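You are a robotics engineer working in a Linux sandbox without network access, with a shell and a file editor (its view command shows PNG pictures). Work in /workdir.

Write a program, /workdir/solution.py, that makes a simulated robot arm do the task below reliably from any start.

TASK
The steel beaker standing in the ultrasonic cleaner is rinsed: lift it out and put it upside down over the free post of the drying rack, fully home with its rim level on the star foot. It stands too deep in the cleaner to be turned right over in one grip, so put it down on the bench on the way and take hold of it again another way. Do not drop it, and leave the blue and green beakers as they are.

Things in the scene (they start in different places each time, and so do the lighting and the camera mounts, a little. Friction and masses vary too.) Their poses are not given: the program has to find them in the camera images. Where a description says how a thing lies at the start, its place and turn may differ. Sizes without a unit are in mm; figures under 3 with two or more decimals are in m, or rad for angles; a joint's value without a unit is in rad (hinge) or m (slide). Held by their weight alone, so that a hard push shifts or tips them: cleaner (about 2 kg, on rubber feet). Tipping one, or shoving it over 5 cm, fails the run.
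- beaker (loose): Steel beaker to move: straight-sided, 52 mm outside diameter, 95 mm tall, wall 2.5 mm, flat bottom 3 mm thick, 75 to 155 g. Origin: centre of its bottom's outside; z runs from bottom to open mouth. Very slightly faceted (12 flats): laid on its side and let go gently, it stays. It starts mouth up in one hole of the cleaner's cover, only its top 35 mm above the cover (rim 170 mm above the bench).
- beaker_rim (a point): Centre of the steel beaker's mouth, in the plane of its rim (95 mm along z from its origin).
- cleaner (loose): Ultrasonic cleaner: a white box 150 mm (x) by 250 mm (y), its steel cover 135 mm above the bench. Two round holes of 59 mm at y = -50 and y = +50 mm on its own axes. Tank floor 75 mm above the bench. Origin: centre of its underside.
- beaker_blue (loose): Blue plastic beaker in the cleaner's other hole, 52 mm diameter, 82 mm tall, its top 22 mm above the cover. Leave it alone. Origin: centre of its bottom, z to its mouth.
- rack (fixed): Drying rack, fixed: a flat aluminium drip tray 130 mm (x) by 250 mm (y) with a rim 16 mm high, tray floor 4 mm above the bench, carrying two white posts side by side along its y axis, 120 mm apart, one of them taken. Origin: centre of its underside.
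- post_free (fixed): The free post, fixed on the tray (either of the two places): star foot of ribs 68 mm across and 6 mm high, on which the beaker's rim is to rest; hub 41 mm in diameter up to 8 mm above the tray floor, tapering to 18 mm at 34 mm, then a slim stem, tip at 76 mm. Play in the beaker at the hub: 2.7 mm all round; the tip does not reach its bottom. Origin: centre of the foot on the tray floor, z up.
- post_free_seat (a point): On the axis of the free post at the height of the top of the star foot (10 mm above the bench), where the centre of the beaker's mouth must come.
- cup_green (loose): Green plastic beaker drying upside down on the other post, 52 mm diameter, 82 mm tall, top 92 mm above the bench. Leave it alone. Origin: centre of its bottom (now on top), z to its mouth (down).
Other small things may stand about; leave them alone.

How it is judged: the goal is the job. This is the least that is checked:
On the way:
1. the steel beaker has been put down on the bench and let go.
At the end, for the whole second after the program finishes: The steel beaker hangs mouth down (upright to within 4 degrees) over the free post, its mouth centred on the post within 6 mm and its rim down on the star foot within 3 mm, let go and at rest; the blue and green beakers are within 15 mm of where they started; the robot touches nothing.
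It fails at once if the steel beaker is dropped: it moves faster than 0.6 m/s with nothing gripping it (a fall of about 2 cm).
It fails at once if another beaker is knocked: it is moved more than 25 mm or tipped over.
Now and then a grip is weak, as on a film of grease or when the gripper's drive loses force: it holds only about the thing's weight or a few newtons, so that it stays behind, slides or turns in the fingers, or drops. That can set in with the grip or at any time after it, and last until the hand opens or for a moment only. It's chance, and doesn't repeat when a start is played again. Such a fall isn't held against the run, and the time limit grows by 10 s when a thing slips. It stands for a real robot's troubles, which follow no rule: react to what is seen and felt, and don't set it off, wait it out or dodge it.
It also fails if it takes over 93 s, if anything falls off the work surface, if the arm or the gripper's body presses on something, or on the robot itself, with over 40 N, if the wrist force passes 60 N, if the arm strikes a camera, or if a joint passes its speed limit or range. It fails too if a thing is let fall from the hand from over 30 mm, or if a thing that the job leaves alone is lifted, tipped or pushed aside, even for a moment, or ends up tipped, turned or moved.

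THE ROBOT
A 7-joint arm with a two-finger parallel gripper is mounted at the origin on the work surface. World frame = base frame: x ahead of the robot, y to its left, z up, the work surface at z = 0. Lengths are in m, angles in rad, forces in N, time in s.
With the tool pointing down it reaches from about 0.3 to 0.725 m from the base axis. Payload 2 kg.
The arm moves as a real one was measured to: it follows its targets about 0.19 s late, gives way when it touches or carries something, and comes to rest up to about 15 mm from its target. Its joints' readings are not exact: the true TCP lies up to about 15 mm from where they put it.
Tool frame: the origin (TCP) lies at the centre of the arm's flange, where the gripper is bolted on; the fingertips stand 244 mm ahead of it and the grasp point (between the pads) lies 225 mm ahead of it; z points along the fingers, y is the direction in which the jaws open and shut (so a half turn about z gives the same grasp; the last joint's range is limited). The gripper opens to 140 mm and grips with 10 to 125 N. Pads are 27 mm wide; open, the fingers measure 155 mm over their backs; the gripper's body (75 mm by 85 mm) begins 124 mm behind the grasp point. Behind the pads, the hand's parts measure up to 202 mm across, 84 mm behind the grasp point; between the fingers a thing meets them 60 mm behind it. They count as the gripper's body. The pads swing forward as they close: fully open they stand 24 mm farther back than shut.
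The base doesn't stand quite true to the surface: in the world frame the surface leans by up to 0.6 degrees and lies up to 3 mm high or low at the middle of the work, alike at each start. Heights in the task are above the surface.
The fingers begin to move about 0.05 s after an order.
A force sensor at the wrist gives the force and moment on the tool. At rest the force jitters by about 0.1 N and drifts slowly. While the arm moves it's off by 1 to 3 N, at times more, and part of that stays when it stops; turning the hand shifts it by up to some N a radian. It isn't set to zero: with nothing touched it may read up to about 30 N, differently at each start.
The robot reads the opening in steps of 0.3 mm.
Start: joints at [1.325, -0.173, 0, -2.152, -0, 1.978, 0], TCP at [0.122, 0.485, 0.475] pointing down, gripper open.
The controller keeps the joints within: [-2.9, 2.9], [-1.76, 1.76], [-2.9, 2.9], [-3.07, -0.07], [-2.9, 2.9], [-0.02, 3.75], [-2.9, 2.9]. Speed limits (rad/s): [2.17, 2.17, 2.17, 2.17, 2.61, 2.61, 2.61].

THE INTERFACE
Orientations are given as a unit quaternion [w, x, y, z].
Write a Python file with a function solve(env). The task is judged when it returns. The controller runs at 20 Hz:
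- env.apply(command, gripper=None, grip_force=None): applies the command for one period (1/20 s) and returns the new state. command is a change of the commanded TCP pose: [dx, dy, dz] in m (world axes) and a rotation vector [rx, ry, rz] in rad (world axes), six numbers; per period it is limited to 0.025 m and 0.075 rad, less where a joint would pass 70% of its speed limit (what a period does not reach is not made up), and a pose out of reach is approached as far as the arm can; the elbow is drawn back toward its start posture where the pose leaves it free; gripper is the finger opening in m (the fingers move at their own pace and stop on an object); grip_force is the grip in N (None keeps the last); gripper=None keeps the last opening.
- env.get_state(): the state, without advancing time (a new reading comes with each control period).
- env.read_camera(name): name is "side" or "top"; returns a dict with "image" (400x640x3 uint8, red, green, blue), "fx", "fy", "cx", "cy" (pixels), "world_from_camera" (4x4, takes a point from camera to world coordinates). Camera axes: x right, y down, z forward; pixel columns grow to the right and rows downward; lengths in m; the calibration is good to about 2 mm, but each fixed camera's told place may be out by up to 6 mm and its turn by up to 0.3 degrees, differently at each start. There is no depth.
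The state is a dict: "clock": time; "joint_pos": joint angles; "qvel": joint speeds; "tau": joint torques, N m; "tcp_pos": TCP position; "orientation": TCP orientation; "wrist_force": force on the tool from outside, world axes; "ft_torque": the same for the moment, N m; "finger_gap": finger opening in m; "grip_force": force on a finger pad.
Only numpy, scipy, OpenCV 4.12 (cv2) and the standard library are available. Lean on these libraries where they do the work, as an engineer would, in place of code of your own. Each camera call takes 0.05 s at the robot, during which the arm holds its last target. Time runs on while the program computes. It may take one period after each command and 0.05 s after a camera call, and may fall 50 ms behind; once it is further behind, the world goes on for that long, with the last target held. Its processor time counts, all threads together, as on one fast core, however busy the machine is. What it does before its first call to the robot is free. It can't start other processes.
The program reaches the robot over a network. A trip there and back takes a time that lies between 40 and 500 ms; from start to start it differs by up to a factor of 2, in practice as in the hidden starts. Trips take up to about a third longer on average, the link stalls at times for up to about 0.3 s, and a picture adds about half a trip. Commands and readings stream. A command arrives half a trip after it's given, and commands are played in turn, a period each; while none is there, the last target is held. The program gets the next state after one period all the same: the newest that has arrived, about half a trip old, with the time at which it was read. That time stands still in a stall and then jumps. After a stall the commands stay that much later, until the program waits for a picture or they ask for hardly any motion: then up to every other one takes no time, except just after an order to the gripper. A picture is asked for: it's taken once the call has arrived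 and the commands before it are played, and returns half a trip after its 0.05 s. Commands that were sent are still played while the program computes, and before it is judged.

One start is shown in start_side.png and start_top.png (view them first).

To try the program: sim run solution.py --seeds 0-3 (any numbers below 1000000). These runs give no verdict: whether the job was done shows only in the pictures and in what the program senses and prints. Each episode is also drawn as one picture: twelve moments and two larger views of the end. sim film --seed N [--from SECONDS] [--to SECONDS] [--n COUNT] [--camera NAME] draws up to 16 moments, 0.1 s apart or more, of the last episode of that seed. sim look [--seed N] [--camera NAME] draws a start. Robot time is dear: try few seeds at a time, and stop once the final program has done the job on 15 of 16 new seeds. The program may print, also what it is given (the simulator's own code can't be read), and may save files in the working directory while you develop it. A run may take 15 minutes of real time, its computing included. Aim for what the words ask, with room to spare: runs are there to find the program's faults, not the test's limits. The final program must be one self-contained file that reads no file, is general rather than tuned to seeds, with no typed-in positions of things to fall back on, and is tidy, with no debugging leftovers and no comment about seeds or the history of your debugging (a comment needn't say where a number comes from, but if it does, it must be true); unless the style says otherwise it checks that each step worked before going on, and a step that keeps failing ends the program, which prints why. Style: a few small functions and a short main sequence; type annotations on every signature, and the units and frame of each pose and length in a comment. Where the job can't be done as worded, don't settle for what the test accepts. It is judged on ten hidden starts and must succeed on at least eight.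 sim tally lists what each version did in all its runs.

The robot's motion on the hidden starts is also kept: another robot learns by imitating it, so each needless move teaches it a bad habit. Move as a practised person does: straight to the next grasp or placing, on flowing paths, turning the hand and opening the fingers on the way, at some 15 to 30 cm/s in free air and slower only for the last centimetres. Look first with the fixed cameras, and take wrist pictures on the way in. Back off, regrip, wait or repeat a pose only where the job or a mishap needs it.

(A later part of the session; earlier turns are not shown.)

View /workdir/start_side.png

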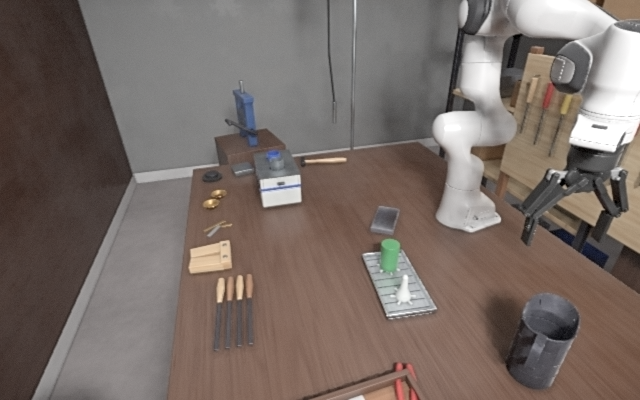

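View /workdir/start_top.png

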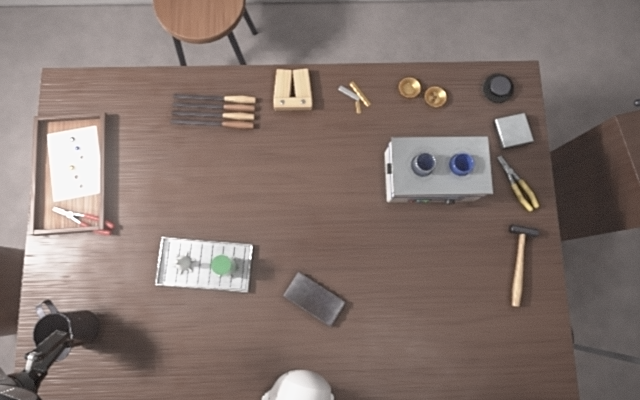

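```bash
cd /workdir; cat > dev/c_rest.py <<'E'
def clutter_mask(top: View, known: Array) -> Array:
    """Pixels unlike the bench around them, apart from the `known` ones."""
    image = top.image.astype(np.uint8)
    image[known] = np.median(image[::4, ::4], axis=(0, 1))
    bench = cv2.medianBlur(image, 71).astype(np.float32)
    odd = cv2.blur(top.tones - tones_of(bench), (5, 5))
    return (np.hypot(odd[..., 0], odd[..., 1]) > 0.4) & ~known


def map_obstacles(top: View, outlines: list[Array]) -> list[tuple[float, Array]]:
    """(height, map of the distance to it), in m, for each level outline and for the clutter."""
    known, layers = np.zeros(top.image.shape[:2], np.uint8), []
    for points in outlines:
        prism = top.project(np.vstack([points, at_height(points, 0.0)]))
        cv2.fillConvexPoly(known, cv2.convexHull(prism.astype(np.int32)), 1)
        cells = map_cells(points).round().astype(np.int32)
        layers.append((points[0, 2], cv2.fillPoly(np.ones(MAP_SHAPE, np.uint8), [cells], 0)))
    pixels = np.argwhere(clutter_mask(top, cv2.dilate(known, np.ones((15, 15))) > 0))[:, ::-1]
    cells = np.clip(map_cells(top.locate(pixels, 0.0)), 0, np.array(MAP_SHAPE[::-1]) - 1).astype(int)
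    layers.append((CLUTTER_Z, np.ones(MAP_SHAPE, np.uint8)))
    layers[-1][1][cells[:, 1], cells[:, 0]] = 0
    return [(z, MAP_CELL * cv2.distanceTransform(free, cv2.DIST_L2, 5)) for z, free in layers]


def map_cells(points: Array) -> Array:
    """(column, row) of world points (m) in the obstacle maps."""
    return (points[..., :2] - MAP_CORNER) / MAP_CELL


@dataclass
class Scene:
    """What stays put during the job."""
    start: dict[str, View]                  # the first pictures, by camera name
    hole: Array                             # tank floor under the steel beaker's hole, m
    seat: Array                             # where the beaker's mouth must come, m
    obstacles: list[tuple[float, Array]]    # as from map_obstacles: cleaner first, tray second

    def distances(self, points: Array) -> list[Array]:
        """Level distance (m) of the points from each obstacle."""
        cells = np.moveaxis(map_cells(points)[..., ::-1], -1, 0)
        return [map_coordinates(grid, cells, order=1, mode="nearest") for _, grid in self.obstacles]

    def clearance(self, points: Array) -> Array:
        """Distance (m) of the points from the nearest obstacle."""
        return np.min([np.hypot(level, np.maximum(points[..., 2] - z, 0))
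                       for level, (z, _) in zip(self.distances(points), self.obstacles)], axis=0)

    def floor(self, point: Array) -> float:
        """Height (m) of the surface under a point."""
        cleaner, tray = self.distances(point[None])[:2]
        return COVER_Z if cleaner[0] == 0 else SEAT_Z if tray[0] == 0 else 0.0


def survey(env: Any) -> Scene:
    """Find the cleaner, the rack and the clutter, and bring the side camera in line at the rack."""
    top, side_shot = View(env.read_camera("top")), env.read_camera("side")
    blue, to_steel = find_pair(top, colour_spot(top, 2, BLUE_Z), cleaner_outline, "cleaner")
    green, to_post = find_pair(top, colour_spot(top, 1, GREEN_Z), rack_outline, "rack")
    cleaner, rack = cleaner_outline(blue[None], to_steel[None]), rack_outline(green[None], to_post[None])
    seat = at_height(green + to_post * POST_SPACING, SEAT_Z)
    side = View(side_shot)
    cup = Beaker(at_height(green[None], (SEAT_Z + GREEN_Z) / 2), UP[None])
    marks = rack[:4] + cylinder(cup, side.eye, GREEN_Z - SEAT_Z)
    shift, _ = best_fit(lambda p: side.match([line - p[:, None] for line in marks]), [0.025] * 3, 1000)
    tops = [cleaner[:4], rack[:4], cleaner[4:5], rack[4:], circle(at_height(seat[None], TIP_Z), 0.012)]
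    return Scene({"top": top, "side": View(side_shot, shift)},
                 at_height(blue + to_steel * HOLE_SPACING, TANK_Z), seat,
                 map_obstacles(top, [np.hstack(lines)[0] for lines in tops]))


def finger_shift(top: View, hand: Pose, gap: float) -> Array:
    """Level shift (m) from where the fingers are believed to be to where they are seen."""
    zoom = 4
    mask = np.zeros(np.multiply(top.image.shape[:2], zoom), np.uint8)
    for box in finger_boxes(gap):
        corners = zoom * top.project(hand.pos + hand.rot.apply(box))
        cv2.fillConvexPoly(mask, cv2.convexHull(corners.round().astype(np.int32)), 1)
    contours, _ = cv2.findContours(mask, cv2.RETR_EXTERNAL, cv2.CHAIN_APPROX_NONE)
    outline = [top.locate(contour[::2 * zoom, 0] / zoom, hand.pos[2]) for contour in contours]
    shift, quality = best_fit(
        lambda p: top.match([line + at_height(p, 0.0)[:, None] for line in outline]), [0.035] * 2, 500)
    return at_height(shift, 0.0) if quality > SEEN else np.zeros(3)


def beaker_match(views: list[View], beakers: Beaker) -> Array:
    return np.mean([view.match(cylinder(beakers, view.eye)) for view in views], axis=0)


def fit_beaker(views: list[View], guess: Beaker, pivot: Array, hinge: Array, spread: list[float],
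               tries: int) -> tuple[Beaker, float]:
    """The best pose, and its match, within `spread` (x, y, z in m; rad about `hinge` at `pivot`)."""
    def posed(p: Array) -> Beaker:
        turn = Rotation.from_rotvec(p[..., 3:] * hinge)
        return Beaker(pivot + turn.apply(guess.centre - pivot) + p[..., :3], turn.apply(guess.axis))

    best, quality = best_fit(
        lambda p: beaker_match(views, posed(p)) - 0.02 * np.sum((p / spread) ** 2, axis=1), spread, tries)
    return posed(best), quality


def see_held(views: list[View], hand: Pose, held: Beaker) -> Beaker:
    """The beaker in the fingers, in the world frame, allowing for its having slid or turned."""
    guess, jaws = held.in_world(hand), hand.rot.apply(JAW_AXIS)
    beaker, quality = fit_beaker(views, guess, hand.pos, jaws, [0.018, 0.018, 0.015, 0.08], 600)
    if quality < CLEARLY_SEEN:
        slipped, rival = fit_beaker(views, guess, hand.pos, jaws, [0.035, 0.035, 0.035, 1.8], 6000)
        if rival > quality + 0.04:
            beaker, quality = slipped, rival
    return beaker if quality > SEEN else guess


def see_resting(views: list[View], scene: Scene, guess: Beaker) -> Beaker | None:
    """The beaker's pose if it rests about where `guess` has it; `views` begins with the top view."""
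    if np.allclose(guess.centre, scene.hole + UP * LENGTH / 2):
        mouth = circle(scene.hole[None] + UP * LENGTH, BORE)[0]
        _, quality = best_fit(
            lambda p: views[0].match([mouth + at_height(p, 0.0)[:, None]], only_new=False), [0.004] * 2, 50)
        return guess if quality > 0.45 else None
    beaker, quality = fit_beaker(views, guess, guess.centre, UP, [0.025, 0.025, 0.001, 0.3], 600)
    return beaker if quality > SEEN else None


def search(views: list[View], scene: Scene) -> Beaker:
    """Look for the beaker wherever the top picture has changed since the start."""
    top, found = views[0], []
    change = cv2.blur(np.clip(np.linalg.norm(top.new_slopes, axis=2) - 0.04, 0, 0.1), (35, 35))
    for _ in range(4):
        pixel = cv2.minMaxLoc(change)[3]
        cv2.circle(change, pixel, 25, 0, -1)
        high, low = (top.locate(np.array(pixel), z + RADIUS) for z in (COVER_Z, 0.0))
        spot = high if scene.floor(high) == COVER_Z else low
        for axis, height, tries in ((heading(0.0), RADIUS, 3000), (UP, LENGTH / 2, 500)):
            guess = Beaker(at_height(spot, scene.floor(spot) + height), axis)
            found.append(fit_beaker(views, guess, guess.centre, UP, [0.045, 0.045, 0.008, 1.8], tries))
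    beaker, quality = max(found, key=lambda fit: fit[1])
    if quality < SEEN:
        raise Mishap("the beaker is nowhere to be seen")
    return beaker


# ---------------------------------------------------------------- planning

def hand_spheres(hands: Pose, held: Beaker | None = None) -> tuple[Array, Array]:
    """Centres (poses, spheres, 3) and radii, in m, of spheres over the hand and what it holds."""
    finger = np.array([(0, 0.048, -0.004, 0.014), (0, 0.05, -0.035, 0.016), (0, 0.063, -0.068, 0.022),
                       (0, 0.06, -0.11, 0.025), (0, 0.05, -0.15, 0.028)])
    body = [(0, 0, -0.1, 0.03), (0, 0, -0.16, 0.05), (0, 0, -0.25, 0.07), (0, 0, -0.33, 0.08)]
    table = np.vstack([finger, finger * (1, -1, 1, 1), body] + ([beaker_spheres(held)] if held else []))
    return hands.pos[:, None] + table[:, :3] @ hands.rot.inv().as_matrix(), table[:, 3]


def beaker_spheres(beaker: Beaker) -> Array:
    """Rows (x, y, z, radius), in m, of spheres over a beaker, in the frame of its pose."""
    return np.array([(*(beaker.centre + s * beaker.axis), RADIUS) for s in (-0.03, 0.0, 0.03)])


def rate(scene: Scene, joints: Array, hands: Pose, cameras: tuple[str, ...]) -> tuple[Array, Array]:
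    """Cost of each hand pose (travel from `joints`, crowding, blocked view) and its posture (rad)."""
    postures, reachable = reach(joints, hands)
    links, link_radii = arm_spheres(postures)
    parts, part_radii = hand_spheres(hands)
    gaps = np.hstack([scene.clearance(links) - link_radii, scene.clearance(parts) - part_radii])
    cost = 0.6 * np.linalg.norm(postures - joints, axis=1)
    cost += 4 * np.sum(np.maximum(1 - gaps / 0.05, 0) ** 2, axis=1)
    for name in cameras:
        sight = unit(scene.start[name].eye - hands.pos)[:, None]
        aside = np.linalg.norm(np.cross(links - hands.pos[:, None], sight), axis=2) - link_radii
        cost += np.clip(1 - aside.min(axis=1) / 0.04, 0, 3)
    steep = hands.rot.apply(FINGER_AXIS)[:, 2] < -np.cos(MAX_LEAN)
    return np.where(reachable & steep & (gaps.min(axis=1) > 0.002), cost, np.inf), postures


def leaning(yaw: Array, lean: Array) -> Rotation:
    """The hand pointing down with its jaws along `yaw`, then turned by `lean` about them (rad)."""
    return Rotation.from_euler("ZY", np.column_stack([yaw - np.pi / 2, np.pi + lean]))


def side_grips(centre: Array, rot: Rotation) -> Pose:
    """Grips on a lying beaker, a little nearer the end that the hand leans over."""
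    return Pose(centre - 0.02 * at_height(rot.apply(FINGER_AXIS), 0.0), rot)


def choose_grip(scene: Scene, joints: Array, beaker: Beaker) -> Pose:
    """The hand's pose for gripping: over a standing beaker's top, or over a lying one's bottom."""
    if abs(beaker.axis[2]) > 0.7:
        rot = leaning(*combinations(YAWS, (-LEAN, LEAN)))
        height = max(beaker.centre[2] + 0.025, scene.floor(beaker.centre) + 0.024)
        grips = Pose(at_height(beaker.centre - 0.007 * rot.apply(FINGER_AXIS), height), rot)
        detour = 0.0
    else:
        yaw = np.arctan2(beaker.axis[1], beaker.axis[0])
        rot = leaning(*combinations((yaw - np.pi / 2, yaw + np.pi / 2), (-LEAN, -0.6, 0, 0.6, LEAN)))
        grips = side_grips(beaker.centre, rot)
        detour = 12 * (np.sin(LEAN) - rot.apply(FINGER_AXIS) @ beaker.axis)
    cost = rate(scene, joints, grips, ("top",))[0] + detour
    if np.isinf(cost.min()):
        raise Mishap("the beaker lies where the hand cannot get at it")
    return grips[cost.argmin()]


def holding_at(held: Beaker, goal: Beaker, jaws: Array) -> Pose:
    """Hand poses that bring the held beaker to `goal`, with the jaws along the level `jaws`."""
    def basis(axis: Array, across: Array) -> Rotation:
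        return Rotation.from_matrix(np.stack(np.broadcast_arrays(np.cross(across, axis), across, axis), -1))

    rot = basis(goal.axis, jaws) * basis(held.axis, JAW_AXIS).inv()
    return Pose(goal.centre - rot.apply(held.centre), rot)


def choose_post_placing(scene: Scene, joints: Array, held: Beaker) -> tuple[Beaker, Array] | None:
    """The beaker's pose on the post and the jaws' direction for it, if this grip allows it."""
    goal, jaws = Beaker(scene.seat + UP * LENGTH / 2, -UP), heading(YAWS)
    cost, _ = rate(scene, joints, holding_at(held, goal, jaws), CAMERAS)
    return (goal, jaws[cost.argmin()]) if np.isfinite(cost.min()) else None


def free_spots(scene: Scene) -> Array:
    """Open spots of the bench (m) that lie least out of the way from the cleaner to the post."""
    distance, bearing = combinations(np.arange(0.39, 0.68, 0.04), np.arange(-0.9, 0.9, 0.08))
    spots = distance[:, None] * heading(bearing)
    way = sum(np.sum((spots - end)[:, :2] ** 2, axis=1) for end in (scene.hole, scene.seat))
    cramped = np.maximum(0.1 - np.min(scene.distances(spots), axis=0), 0)
    return spots[np.argsort(way + 20 * cramped)[:20]]


def choose_bench_placing(scene: Scene, joints: Array, held: Beaker) -> tuple[Beaker, Array]:
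    """A pose on the bench and the jaws' direction: lying ready for the next grip, else standing."""
    spots = free_spots(scene)
    index, yaw, sign = combinations(np.arange(len(spots)), YAWS, (-1, 1))
    jaws = heading(yaw)
    for axes, height in ((sign[:, None] * np.cross(UP, jaws), RADIUS), (sign[:, None] * UP, LENGTH / 2)):
        centres = at_height(spots[index], height)
        hands = holding_at(held, Beaker(centres, axes), jaws)
        downward = np.flatnonzero(hands.rot.apply(FINGER_AXIS)[:, 2] <= 0)
        cost, postures = rate(scene, joints, hands[downward], CAMERAS)
        if height == RADIUS:
            cost += rate(scene, postures, side_grips(centres, leaning(yaw, sign * LEAN))[downward], ("top",))[0]
        if np.isfinite(cost.min()):
            best = downward[cost.argmin()]
            return Beaker(centres[best], axes[best]), jaws[best]
    raise Mishap("there is no room to put the beaker down")


def arch(scene: Scene, start: Pose, end: Pose, held: Beaker | None, loose: Beaker | None) -> list[Pose]:
    """The flattest arch between two poses that clears the obstacles and the `loose` beaker."""
    share = np.linspace(0, 1, 21)
    rot = Slerp([0, 1], Rotation.concatenate([start.rot, end.rot]))(share)
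    line = start.pos + np.outer(share, end.pos - start.pos)
    from_base = np.linalg.norm(line[:, :2], axis=1)
    line[:, :2] *= np.maximum(min(0.4, from_base[0], from_base[-1]) / from_base, 1)[:, None]
    for rise in np.arange(0, 0.2, 0.01):
        path = Pose(line + np.outer(4 * rise * share * (1 - share), UP), rot)
        centres, radii = hand_spheres(path, held)
        gaps = [scene.clearance(centres) - radii, centres[..., 2] - radii]
        if loose:
            apart = np.linalg.norm(centres[:, :, None] - beaker_spheres(loose)[:, :3], axis=3)
            gaps.append(apart.min(axis=2) - RADIUS - radii)
        if all(np.all(gap > np.minimum(gap[[0, -1]].min(axis=0) - 0.005, 0.035)) for gap in gaps):
            break
    return [path[i] for i in range(len(share))]


def timed_path(start: Pose, legs: list[tuple[Pose, float]]) -> Pose:
    """One pose a period through the legs (end pose, speed in m/s), eased and with rounded corners."""
    poses, times = [start], [0.0]
    for pose, speed in legs:
        distance, angle = np.linalg.norm(pose.pos - poses[-1].pos), (pose.rot * poses[-1].rot.inv()).magnitude()
        times.append(times[-1] + np.hypot(distance / speed, angle / TURN_RATE) + 1e-4)
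        poses.append(pose)
    window = np.hanning(13)
    ticks = np.clip(np.arange(-5, times[-1] / PERIOD + 5) * PERIOD, 0, times[-1])
    turns = Rotation.concatenate([pose.rot for pose in poses]) * start.rot.inv()
    knots = np.hstack([[pose.pos for pose in poses], turns.as_rotvec()])
    track = convolve1d(make_interp_spline(times, knots, k=1)(ticks), window / window.sum(), axis=0, mode="nearest")
    return Pose(track[1:, :3], Rotation.from_rotvec(track[1:, 3:]) * start.rot)


# ---------------------------------------------------------------- moving

class Arm:
    """Steers the hand in the world frame, making up for joint friction and reading errors."""

    def __init__(self, env: Any) -> None:
        self.env, self.state = env, env.get_state()
        self.offset = np.zeros(3)                   # m: seen or felt grasp point less the one read
        self.trim = np.zeros(6)                     # m, rad: added to the aim against friction
        self.start = self.sent = self.hand          # `sent` and `aims` are without the offset
        self.aims = deque([self.sent] * LAG, LAG)
        self.opening = self.gap                     # m, as ordered

    @property
    def hand(self) -> Pose:
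        rot = Rotation.from_quat(self.state["orientation"], scalar_first=True)
        return Pose(self.state["tcp_pos"] + rot.apply(HAND_LENGTH * FINGER_AXIS) + self.offset, rot)

    @property
    def aim(self) -> Pose:
        return Pose(self.aims[-1].pos + self.offset, self.aims[-1].rot)

    @property
    def joints(self) -> Array:
        return np.asarray(self.state["joint_pos"])

    @property
    def gap(self) -> float:
        return self.state["finger_gap"]

    @property
    def load(self) -> Array:
        """Force (N) and moment (N m) at the wrist, world axes, not zeroed."""
        return np.concatenate([self.state["wrist_force"], self.state["ft_torque"]])

    def step(self, aim: Pose, free: bool = True) -> None:
        """Aim at a pose for one period; the trim learns only while the hand is slow and `free`."""
        aim, due, hand = Pose(aim.pos - self.offset, aim.rot), self.aims[0], self.hand
        if free:
            stride = np.linalg.norm(aim.pos - due.pos) + 0.3 * (aim.rot * due.rot.inv()).magnitude()
            error = np.concatenate([due.pos + self.offset - hand.pos, (due.rot * hand.rot.inv()).as_rotvec()])
            self.trim += 0.1 * error / (1 + (stride / 0.025) ** 4)
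        order = Pose(aim.pos + self.trim[:3], Rotation.from_rotvec(self.trim[3:]) * aim.rot)
        swing = HAND_LENGTH * (order.rot.apply(FINGER_AXIS) - self.sent.rot.apply(FINGER_AXIS))
        command = np.concatenate([order.pos - self.sent.pos - swing, (order.rot * self.sent.rot.inv()).as_rotvec()])
        self.state = self.env.apply(command, self.opening, GRIP_FORCE)
        self.sent = order
        self.aims.append(aim)
        if self.opening == 0 and self.gap < EMPTY_GAP:
            self.opening = self.gap
            raise Mishap("the beaker is not in the fingers")

    def move(self, legs: list[tuple[Pose, float]]) -> None:
        """Go through the legs (end pose, speed in m/s) in one sweep; back off from a bump."""
        path, unloaded = timed_path(self.aim, legs), self.load
        for i in range(len(path.pos)):
            self.step(path[i])
            if np.linalg.norm((self.load - unloaded)[:3]) > BUMP_FORCE:
                for back in range(i, max(i - 3 * LAG, 0), -1):
                    self.step(path[back], free=False)
                raise Mishap("the hand bumped into something")

    def touch_down(self, goal: Pose) -> bool:
        """Lower the hand until it touches, which is expected at `goal`; False if it never does."""
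        legs = [(goal.raised(0.015), CAREFUL), (goal.raised(-0.03), SLOW)]
        path, unloaded = timed_path(self.aim, legs), self.load
        for i in range(len(path.pos)):
            self.step(path[i])
            load = self.load - unloaded
            if load[2] > 4.5 or (load[2] > 1 and np.linalg.norm(load[3:]) > 0.3):
                return True
        return False

    def slide_home(self, goal: Pose) -> bool:
        """Lower the hand to about `goal`, yielding sideways, until it is firmly stopped."""
        legs = [(goal.raised(TIP_Z - SEAT_Z), CAREFUL), (goal.raised(0.015), CAREFUL), (goal.raised(-0.04), SLOW)]
        path, unloaded = timed_path(self.aim, legs), self.load
        give, pressed = np.zeros(3), 0
        for i in range(len(path.pos)):
            force = (self.load - unloaded)[:3]
            touching = force[2] > 2
            give += touching * 0.0004 * at_height(force - np.clip(force, -1.5, 1.5), 0.0)
            pressed = pressed + 1 if force[2] > 5 else 0
            if pressed >= 3:
                return True
            self.step(Pose(path.pos[i] + give, path.rot[i]), free=not touching)
        return False

    def work_fingers(self, gap: float, pose: Pose, periods: int) -> None:
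        """Bring the fingers gently to `gap` m while easing the hand to `pose`."""
        start, opening = self.aim, self.gap
        for share in np.linspace(0, 1, periods + 1)[1:]:
            self.opening = opening + share * (gap - opening)
            self.step(Pose(start.pos + min(2 * share, 1) * (pose.pos - start.pos), start.rot), free=False)

    def look(self, scene: Scene, cameras: tuple[str, ...] = CAMERAS) -> list[View]:
        """Fresh views, with the state brought up to date."""
        shots = [self.env.read_camera(name) for name in cameras]
        self.step(self.aim, free=False)
        return [View(shot, scene.start[name].shift).compared_with(scene.start[name], self.joints)
                for name, shot in zip(cameras, shots)]


# ---------------------------------------------------------------- the job

def travel(arm: Arm, scene: Scene, lift: float, end: Pose, held: Beaker | None = None,
           loose: Beaker | None = None) -> None:
    """Rise by `lift` m and sweep on to `end`."""
    poses = arch(scene, arm.aim.raised(lift), end, held, loose)
    arm.move([(poses[0], LIFTING)] + [(pose, FAST) for pose in poses[1:]])


def pick(arm: Arm, scene: Scene, beaker: Beaker) -> Beaker:
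    """Grip the beaker where it rests; returns its pose in the hand frame."""
    grip, arm.opening = choose_grip(scene, arm.joints, beaker), OPEN_GAP
    beside = np.linalg.norm(arm.hand.pos - beaker.centre) < LENGTH
    travel(arm, scene, 0.02 * beside, grip.raised(0.025 if beside else 0.048), loose=beaker)
    views = arm.look(scene, ("top",))
    arm.offset += finger_shift(views[0], arm.hand, arm.gap)
    floor = scene.floor(beaker.centre)
    tips_above = grip.pos[2] + lowest_tip(grip.rot, OPEN_GAP)[2] - floor
    if tips_above > 0.02:
        arm.move([(grip, CAREFUL)])
    elif arm.touch_down(grip.raised(-tips_above)):
        # The touch gives the hand's place along the top camera's line of sight.
        error = floor - arm.hand.pos[2] - lowest_tip(arm.hand.rot, arm.gap)[2]
        if error < -0.025:
            raise Mishap("the fingers were stopped short of the grip")
        sight = views[0].eye - grip.pos
        arm.offset += sight * error / sight[2]
    else:
        raise Mishap("the fingers found no surface beside the beaker")
    arm.work_fingers(0.045, grip, 12)
    arm.opening = 0.0
    for _ in range(LAG):
        arm.step(arm.aim, free=False)
    if abs(arm.gap - 2 * RADIUS) > 0.008:
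        raise Mishap("the fingers did not close squarely on the beaker")
    return between_pads(beaker, arm.hand)


def between_pads(beaker: Beaker, hand: Pose) -> Beaker:
    """The beaker in the hand frame, centred and squared up as the closed pads hold it."""
    held = beaker.in_hand(hand)
    return Beaker(held.centre * (1 - JAW_AXIS), unit(held.axis * (1 - JAW_AXIS)))


def place(arm: Arm, scene: Scene, held: Beaker, to_post: bool) -> Beaker:
    """Put the held beaker on the post if wanted and possible, else on the bench; returns its pose."""
    lift = 0.11 if np.linalg.norm((arm.hand.pos - scene.hole)[:2]) < RADIUS else 0.04
    for _ in range(4):
        on_post = choose_post_placing(scene, arm.joints, held) if to_post else None
        goal, jaws = on_post or choose_bench_placing(scene, arm.joints, held)
        if np.linalg.norm((arm.hand.pos - scene.seat)[:2]) < 2 * RADIUS:
            lift = max(TIP_Z + 0.02 + LENGTH / 2 - held.in_world(arm.aim).centre[2], 0.0)
        travel(arm, scene, lift, holding_at(held, goal, jaws).raised(0.1 if on_post else 0.07), held)
        seen = see_held(arm.look(scene), arm.hand, held)
        before, held = held, between_pads(seen, arm.hand)
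        arm.offset += seen.centre - held.in_world(arm.hand).centre
        if held.axis @ before.axis < np.cos(0.15):
            print("The beaker has turned in the fingers.")
            lift = 0.0
            continue
        hand = holding_at(held, goal, jaws)
        landed = arm.slide_home(hand) if on_post else arm.touch_down(hand)
        short = arm.hand.pos[2] - hand.pos[2]
        if landed and short < 0.01:
            arm.work_fingers(OPEN_GAP, Pose(at_height(arm.aim.pos, arm.hand.pos[2]), hand.rot), 8)
            return goal
        print("The beaker did not come down where it should.")
        if on_post and abs(short - (TIP_Z - SEAT_Z)) < 0.01:
            held = Beaker(held.centre, -held.axis)  # the post's tip met the closed end
        lift = 0.04
    raise Mishap("the beaker could not be put down")


def withdraw(arm: Arm) -> None:
    """Draw the open fingers back from the beaker."""
    hand = arm.aim
    arm.move([(Pose(hand.pos - 0.07 * hand.rot.apply(FINGER_AXIS), hand.rot).raised(0.04), LIFTING)])


def find_beaker(arm: Arm, scene: Scene, guess: Beaker) -> Beaker:
    """Check that the beaker is at `guess`; if not, clear the cameras' view and search for it."""
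    beaker = see_resting(arm.look(scene), scene, guess)
    if beaker is None:
        withdraw(arm)
        travel(arm, scene, 0.0, arm.start)
        views = arm.look(scene)
        beaker = see_resting(views, scene, Beaker(scene.hole + UP * LENGTH / 2, UP)) or search(views, scene)
    return beaker


def turn_over(arm: Arm, scene: Scene) -> None:
    """Grip and put down the beaker until it hangs on the post, by way of the bench."""
    beaker, been_on_bench = Beaker(scene.hole + UP * LENGTH / 2, UP), False
    home = scene.seat + UP * LENGTH / 2
    for _ in range(MAX_GRIPS):
        try:
            beaker = place(arm, scene, pick(arm, scene, beaker), to_post=been_on_bench)
            if abs(beaker.axis[2]) > 0.7:
                withdraw(arm)
        except Mishap as mishap:
            print(f"Trying again: {mishap}.")
        beaker = find_beaker(arm, scene, beaker)
        if been_on_bench and beaker.axis[2] < -0.7 and np.linalg.norm(beaker.centre - home) < 0.006:
            return
        been_on_bench |= scene.floor(beaker.centre) == 0
    raise Mishap(f"the beaker is not home after {MAX_GRIPS} grips")


def solve(env: Any) -> None:
    cv2.setNumThreads(1)
    try:
        scene = survey(env)
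        turn_over(Arm(env), scene)
        print("The beaker hangs on the post.")
    except Mishap as mishap:
        print(f"Giving up: {mishap}.")
E
cat dev/a_head.py dev/b_see.py dev/c_rest.py > solution.py; rm dev/a_head.py dev/b_see.py dev/c_rest.py dev/s.py
python - <<'E'
s=open('solution.py').read()
def rep(a,b):
    global s
    assert s.count(a)==1,a
    s=s.replace(a,b)
rep("from dataclasses","from collections import deque\nfrom dataclasses")
rep("from scipy.ndimage import convolve1d","from scipy.interpolate import make_interp_spline\nfrom scipy.ndimage import convolve1d, map_coordinates")
rep("""GRIP_FORCE = 60.0
FAST, CAREFUL, SLOW = 0.28, 0.10, 0.03    # m/s in free air, beside things, feeling for contact
TURN_RATE = 1.0                           # rad/s
MAX_GRIPS = 7
""","""GRIP_FORCE, BUMP_FORCE = 60.0, 18.0
FAST, LIFTING = 0.30, 0.18                # m/s in free air, and leaving a thing's place
CAREFUL, SLOW = 0.10, 0.03                # m/s closing in, and feeling for contact
TURN_RATE = 1.0                           # rad/s
YAWS = np.radians(np.arange(0, 360, 15))  # directions of the jaws to choose from
MAX_GRIPS = 7

CAMERAS = ("top", "side")
SEEN, CLEARLY_SEEN = 0.2, 0.4             # levels of View.match
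MAP_CORNER, MAP_CELL, MAP_SHAPE = (-0.2, -0.9), 0.005, (360, 260)  # (x, y) in m; m; rows, columns
""")
rep('''class View:''','''def tones_of(image: Array) -> Array:
    """Log brightness and redness: exposure drops out, and steel differs from wood even in shadow."""
    mix = np.array([[1 / 3, 1 / 3, 1 / 3], [2.5, -1.25, -1.25]])
    return cv2.GaussianBlur(cv2.transform(cv2.log(image + 12), mix), None, 0.7)


class View:''')
rep(s[s.index("        # Log brightness and redness: exposure drops out, and steel stands"):s.index("    def project(")],'''        self.shift, self.tones = shift, tones_of(self.image)
        self.slopes = cv2.merge([cv2.Sobel(self.tones, -1, dx, 1 - dx, scale=1 / 8) for dx in (1, 0)])
        self.new_slopes = self.slopes

    def compared_with(self, earlier: "View", joints: Array) -> "View":
        """This view, counting as new no edge of `earlier` nor of the arm at `joints` (rad)."""
        now, change = (cv2.transform(np.abs(slopes), np.ones((1, 4)))
                       for slopes in (self.slopes, self.slopes - earlier.slopes))
        novelty = np.minimum(change / (now + 1e-6), 1) ** 2 * ~self.arm_mask(joints)
        self.new_slopes = self.slopes * novelty[..., None]
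        return self

''')
rep("def match(self, outline: list[Array]) -> Array:","def match(self, outline: list[Array], only_new: bool = True) -> Array:")
rep("        light_u, red_u, light_v, red_v = cv2.split(cv2.remap(self.slopes,","        slopes = self.new_slopes if only_new else self.slopes\n        light_u, red_u, light_v, red_v = cv2.split(cv2.remap(slopes,")
open('solution.py','w').write(s)
E
cat > dev/wrap.py <<'E'

# ======== development wrapper: records and traces
import pickle as _pk, time as _tm
_solve=solve
def solve(env):
    np.set_printoptions(precision=3,suppress=True,linewidth=200)
    G=globals();rec=dict(log=[],shots=[],ev=[],calls=[]);ctx={}
    class E:
        def get_state(s):
            r=env.get_state();rec['calls'].append(('state',r));return r
        def read_camera(s,n):
            d=env.read_camera(n);rec['shots'].append((n,d,env.get_state()));return d
        def apply(s,c,g=None,f=None):
            g,f=FAULT(ctx,env.get_state(),g,f)
            st=env.apply(c,g,f);a=ctx['arm'];rec['log'].append((a.aims[-1].pos,a.aims[-1].rot.as_matrix(),a.trim.copy(),st));return st
    T=lambda:f"{env.get_state()['clock']:5.1f}"
    mm=lambda v:(np.asarray(v)*1e3).round(1)
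    orig={}
    def hook(n,f,obj=None):
        o=G[n] if obj is None else getattr(obj,n);orig[(n,obj)]=o
        def w(*a,**k):
            t=_tm.process_time();r=o(*a,**k);ctx['dt']=_tm.process_time()-t;f(r,*a,**k);return r
        if obj is None:G[n]=w
        else:setattr(obj,n,w)
    hook('__init__',lambda r,a,e:ctx.update(arm=a),Arm)
    hook('best_fit',lambda r,*a:ctx.update(q=r[1],p=r[0]))
    def sv(r,e):ctx['scene']=r;rec['shift']=r.start['side'].shift;rec['seat']=r.seat;print(T(),'hole',r.hole,'seat',r.seat,'side',mm(rec['shift']),round(ctx['q'],2))
    hook('survey',sv)
    def fs(r,v,h,g):print(T(),'fingers',mm(r),round(ctx['q'],2));rec['ev'].append(('f',len(rec['shots']),1,h.pos+r,h.rot.as_matrix(),g,ctx['q']))
    hook('finger_shift',fs)
    def fb(r,v,g,*a):print(T(),'  fit',r[0].centre,mm(ctx['p'][:3]),np.degrees(ctx['p'][3:]).round(1),round(r[1],2));rec['ev'].append(('b',len(rec['shots']),len(v),r[0].centre,r[0].axis,0,r[1]))
    hook('fit_beaker',fb)
    for n in('touch_down','slide_home'):hook(n,lambda r,a,g,n=n:print(T(),n,r,'err',mm(a.hand.pos-g.pos),(a.hand.rot*g.rot.inv()).as_rotvec(degrees=True).round(1),'off',mm(a.offset)),Arm)
    def pk(r,a,*_):ctx['picks']=ctx.get('picks',0)+1;ctx['tp']=env.get_state()['clock'];print(T(),'held',mm(r.centre),r.axis,'gap',mm(a.gap),'off',mm(a.offset),'q',a.joints.round(1))
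    hook('pick',pk)
    for n in('choose_post_placing','choose_bench_placing'):hook(n,lambda r,*a,n=n:print(T(),n,r and (r[0].centre,r[0].axis,r[1]),round(ctx['dt'],2)))
    try:_solve(E())
    finally:
        for (n,obj),o in orig.items():
            if obj is None:G[n]=o
            else:setattr(obj,n,o)
        name=f"{TAG}_{int(abs(rec['shots'][0][1]['world_from_camera'][0,3])*1e6)%100000}";print('saved',name)
        _pk.dump(rec,open(f'/workdir/data/{name}.pkl','wb'))
def FAULT(ctx,s,g,f):return g,f
E
cat > dev/run.sh <<'E'
#!/bin/bash
# usage: run.sh tag seeds [fault file]
cd /workdir; (cat solution.py dev/wrap.py $3; echo "TAG='$1'") > dev/traced.py; sim run dev/traced.py --seeds $2 | sed 's/array//g' | tee data/$1_$2.txt
E
chmod +x dev/run.sh
cat > dev/t2.py <<'E'
import sys;sys.path.insert(0,'.')
from solution import *;import solution as S;from viz import *;import pickle,time
cv2.setNumThreads(1);np.set_printoptions(precision=2,suppress=True,linewidth=200)
d=pickle.load(open('data/start0.pkl','rb'));o=[]
Q0=np.array([1.325,-.173,0,-2.152,0,1.978,0])
class Env:
    def __init__(s,sd):s.sd=sd
    def read_camera(s,n):return {**d[n],'image':cv2.imread(f'looks/{n}_{s.sd}.png')[...,::-1].copy()}
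for sd in range(24):
    t=time.process_time();sc=survey(Env(sd));t1=time.process_time()-t
    b=Beaker(sc.hole+UP*LENGTH/2,UP);q=Q0;L=[];info=[];top=sc.start['top']
    def go(h,cams):
        global q
        hs=Pose(h.pos[None],Rotation.concatenate([h.rot]));c,qq=rate(sc,q,hs,cams);q=qq[0]
        ce,r=hand_spheres(hs);l,lr=arm_spheres(qq);g=min((sc.clearance(ce)-r)[0,[2,3,4,7,8,9,10,11,12,13]].min(),(sc.clearance(l)-lr).min())
        vis=(np.linalg.norm(np.cross(l[0]-h.pos,unit(top.eye-h.pos)),axis=1)-lr).min()
        j=h.rot.apply(JAW_AXIS);info.append(f'[y{np.degrees(np.arctan2(j[1],j[0])):4.0f} c{c[0]:4.1f} g{g*1e3:3.0f} v{vis*1e3:3.0f} m{np.minimum(q-JOINT_MIN,JOINT_MAX-q).min():.2f}]')
        L.append(np.array([h.pos,h.pos-.2*h.rot.apply(FINGER_AXIS)]))
    g=choose_grip(sc,q,b);go(g,('top',));held=between_pads(b,g)
    t=time.process_time();b,j=choose_bench_placing(sc,q,held);t2=time.process_time()-t;go(holding_at(held,b,j),CAMERAS);L+=cylinder(Beaker(b.centre[None],b.axis[None]),top.eye)
    g=choose_grip(sc,q,b);go(g,('top',));held=between_pads(b,g)
    b,j=choose_post_placing(sc,q,held);go(holding_at(held,b,j),CAMERAS)
    print(sd,f'{t1:.2f} {t2:.2f}',*info)
    cs,_=cv2.findContours((sc.obstacles[-1][1]==0).astype(np.uint8),cv2.RETR_LIST,cv2.CHAIN_APPROX_NONE)
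    o.append(crop(top,np.array([.5,0,0]),L,(400,280),1.2,str(sd),[at_height(c[:,0]*MAP_CELL+MAP_CORNER,0.) for c in cs]))
sheet(o,4,'looks/z.png')
E
python dev/t2.py
```

View /workdir/looks/z.png

```text
0 0.25 0.09 [y -15 c 6.6 g 43 v 37 m0.77] [y  15 c 1.5 g 48 v 61 m0.48] [y  15 c 1.5 g 81 v 65 m1.06] [y  15 c 6.0 g 55 v 15 m0.49]
1 0.22 0.07 [y -45 c 6.8 g 50 v 66 m0.79] [y-150 c 1.5 g 50 v 44 m0.54] [y-150 c 1.2 g 88 v 81 m0.63] [y  15 c 6.2 g 56 v 78 m1.19]
2 0.17 0.07 [y   0 c 6.7 g 43 v 37 m0.89] [y  15 c 3.6 g 23 v 68 m0.65] [y  15 c 1.7 g 35 v 66 m0.99] [y  15 c 5.3 g 55 v 33 m0.60]
3 0.19 0.07 [y   0 c 6.7 g 43 v 35 m0.88] [y  15 c 1.9 g 47 v 29 m0.28] [y  15 c 1.7 g 58 v 77 m0.81] [y-135 c 5.5 g 54 v 69 m0.83]
4 0.19 0.07 [y -75 c 6.8 g 50 v 62 m0.87] [y  30 c 1.4 g 54 v 53 m0.72] [y  30 c 2.1 g 43 v 60 m0.40] [y  15 c 7.7 g 26 v 75 m1.08]
5 0.21 0.07 [y -15 c 6.5 g 50 v 51 m1.24] [y   0 c 1.4 g 53 v 51 m0.35] [y   0 c 1.7 g 57 v 75 m1.02] [y-105 c 5.7 g 47 v 48 m0.83]
6 0.24 0.09 [y -15 c 6.3 g 50 v 54 m0.94] [y -45 c 2.0 g 51 v 46 m0.22] [y -45 c 2.1 g 55 v 79 m0.91] [y  15 c 5.2 g 55 v 37 m0.72]
7 0.23 0.06 [y -30 c 7.1 g 37 v 34 m0.96] [y  15 c 1.4 g 54 v 67 m0.38] [y  15 c 1.7 g 54 v 58 m0.80] [y   0 c 5.7 g 54 v 36 m0.48]
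8 0.21 0.07 [y -30 c 6.3 g 50 v 49 m0.92] [y  15 c 1.4 g 57 v 60 m0.42] [y  15 c 1.6 g 57 v 65 m0.93] [y  15 c 5.5 g 56 v 16 m0.52]
9 0.17 0.06 [y -15 c 6.4 g 50 v 54 m1.13] [y  15 c 1.3 g 47 v 56 m0.60] [y  15 c 1.4 g 45 v 73 m1.02] [y  15 c 5.8 g 55 v 26 m0.43]
10 0.17 0.07 [y -30 c 6.8 g 43 v 39 m1.18] [y  15 c 1.3 g 63 v 68 m0.41] [y  15 c 1.7 g 78 v 62 m0.87] [y  15 c 4.9 g 56 v 44 m0.73]
11 0.16 0.07 [y -45 c 6.2 g 50 v 58 m1.02] [y   0 c 1.4 g 55 v 66 m0.57] [y   0 c 1.3 g 49 v 68 m0.99] [y  15 c 5.8 g 55 v 21 m0.42]
12 0.16 0.06 [y -30 c 6.7 g 43 v 49 m1.14] [y -30 c 1.4 g 52 v 66 m0.34] [y -30 c 1.7 g 57 v 64 m1.05] [y  15 c 5.2 g 55 v 51 m0.54]
13 0.17 0.07 [y -75 c 6.8 g 50 v 49 m0.91] [y  45 c 1.5 g 39 v 59 m0.51] [y  45 c 2.8 g 69 v  9 m0.27] [y  15 c 7.5 g 28 v 82 m1.15]
14 0.19 0.07 [y   0 c 6.5 g 50 v 48 m1.27] [y -15 c 1.5 g 52 v 56 m0.41] [y -15 c 1.7 g 44 v 73 m1.13] [y-135 c 5.5 g 49 v 78 m0.83]
15 0.19 0.08 [y -30 c 6.4 g 50 v 48 m1.11] [y   0 c 1.3 g 78 v 67 m0.66] [y   0 c 1.3 g 50 v 69 m0.89] [y  30 c 5.2 g 55 v 42 m0.39]
16 0.19 0.06 [y -15 c 6.6 g 43 v 45 m1.16] [y  15 c 1.6 g 53 v 31 m0.24] [y  15 c 1.8 g 56 v 76 m0.70] [y  15 c 5.0 g 56 v 43 m0.54]
17 0.20 0.07 [y -15 c 6.6 g 50 v 41 m1.25] [y   0 c 1.2 g 52 v 67 m0.67] [y   0 c 1.3 g 56 v 69 m0.89] [y  15 c 5.0 g 55 v 47 m0.76]
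18 0.21 0.08 [y -15 c 6.3 g 50 v 55 m1.02] [y   0 c 1.9 g 37 v 53 m0.69] [y   0 c 1.4 g 51 v 80 m0.71] [y  15 c 5.5 g 54 v 33 m0.49]
19 0.21 0.07 [y -30 c 6.2 g 50 v 58 m0.96] [y  15 c 1.5 g 50 v 68 m0.54] [y  15 c 1.6 g 44 v 61 m1.10] [y-105 c 5.3 g 48 v 55 m0.84]
20 0.19 0.07 [y -30 c 6.3 g 50 v 53 m0.98] [y   0 c 1.4 g 77 v 67 m0.65] [y   0 c 1.3 g 46 v 69 m0.89] [y  15 c 5.3 g 54 v 34 m0.66]
21 0.23 0.08 [y -15 c 6.5 g 50 v 53 m1.25] [y   0 c 1.2 g 61 v 53 m0.63] [y   0 c 1.4 g 49 v 79 m0.86] [y-150 c 5.8 g 54 v 82 m0.62]
22 0.21 0.06 [y -45 c 6.3 g 50 v 54 m1.04] [y -15 c 1.4 g 75 v 64 m0.66] [y -15 c 1.3 g 46 v 72 m0.75] [y-105 c 5.6 g 49 v 51 m0.65]
23 0.18 0.07 [y   0 c 6.7 g 43 v 40 m1.01] [y  15 c 1.6 g 37 v 59 m0.67] [y  15 c 1.5 g 43 v 74 m0.91] [y  15 c 4.9 g 49 v 41 m0.43]
```

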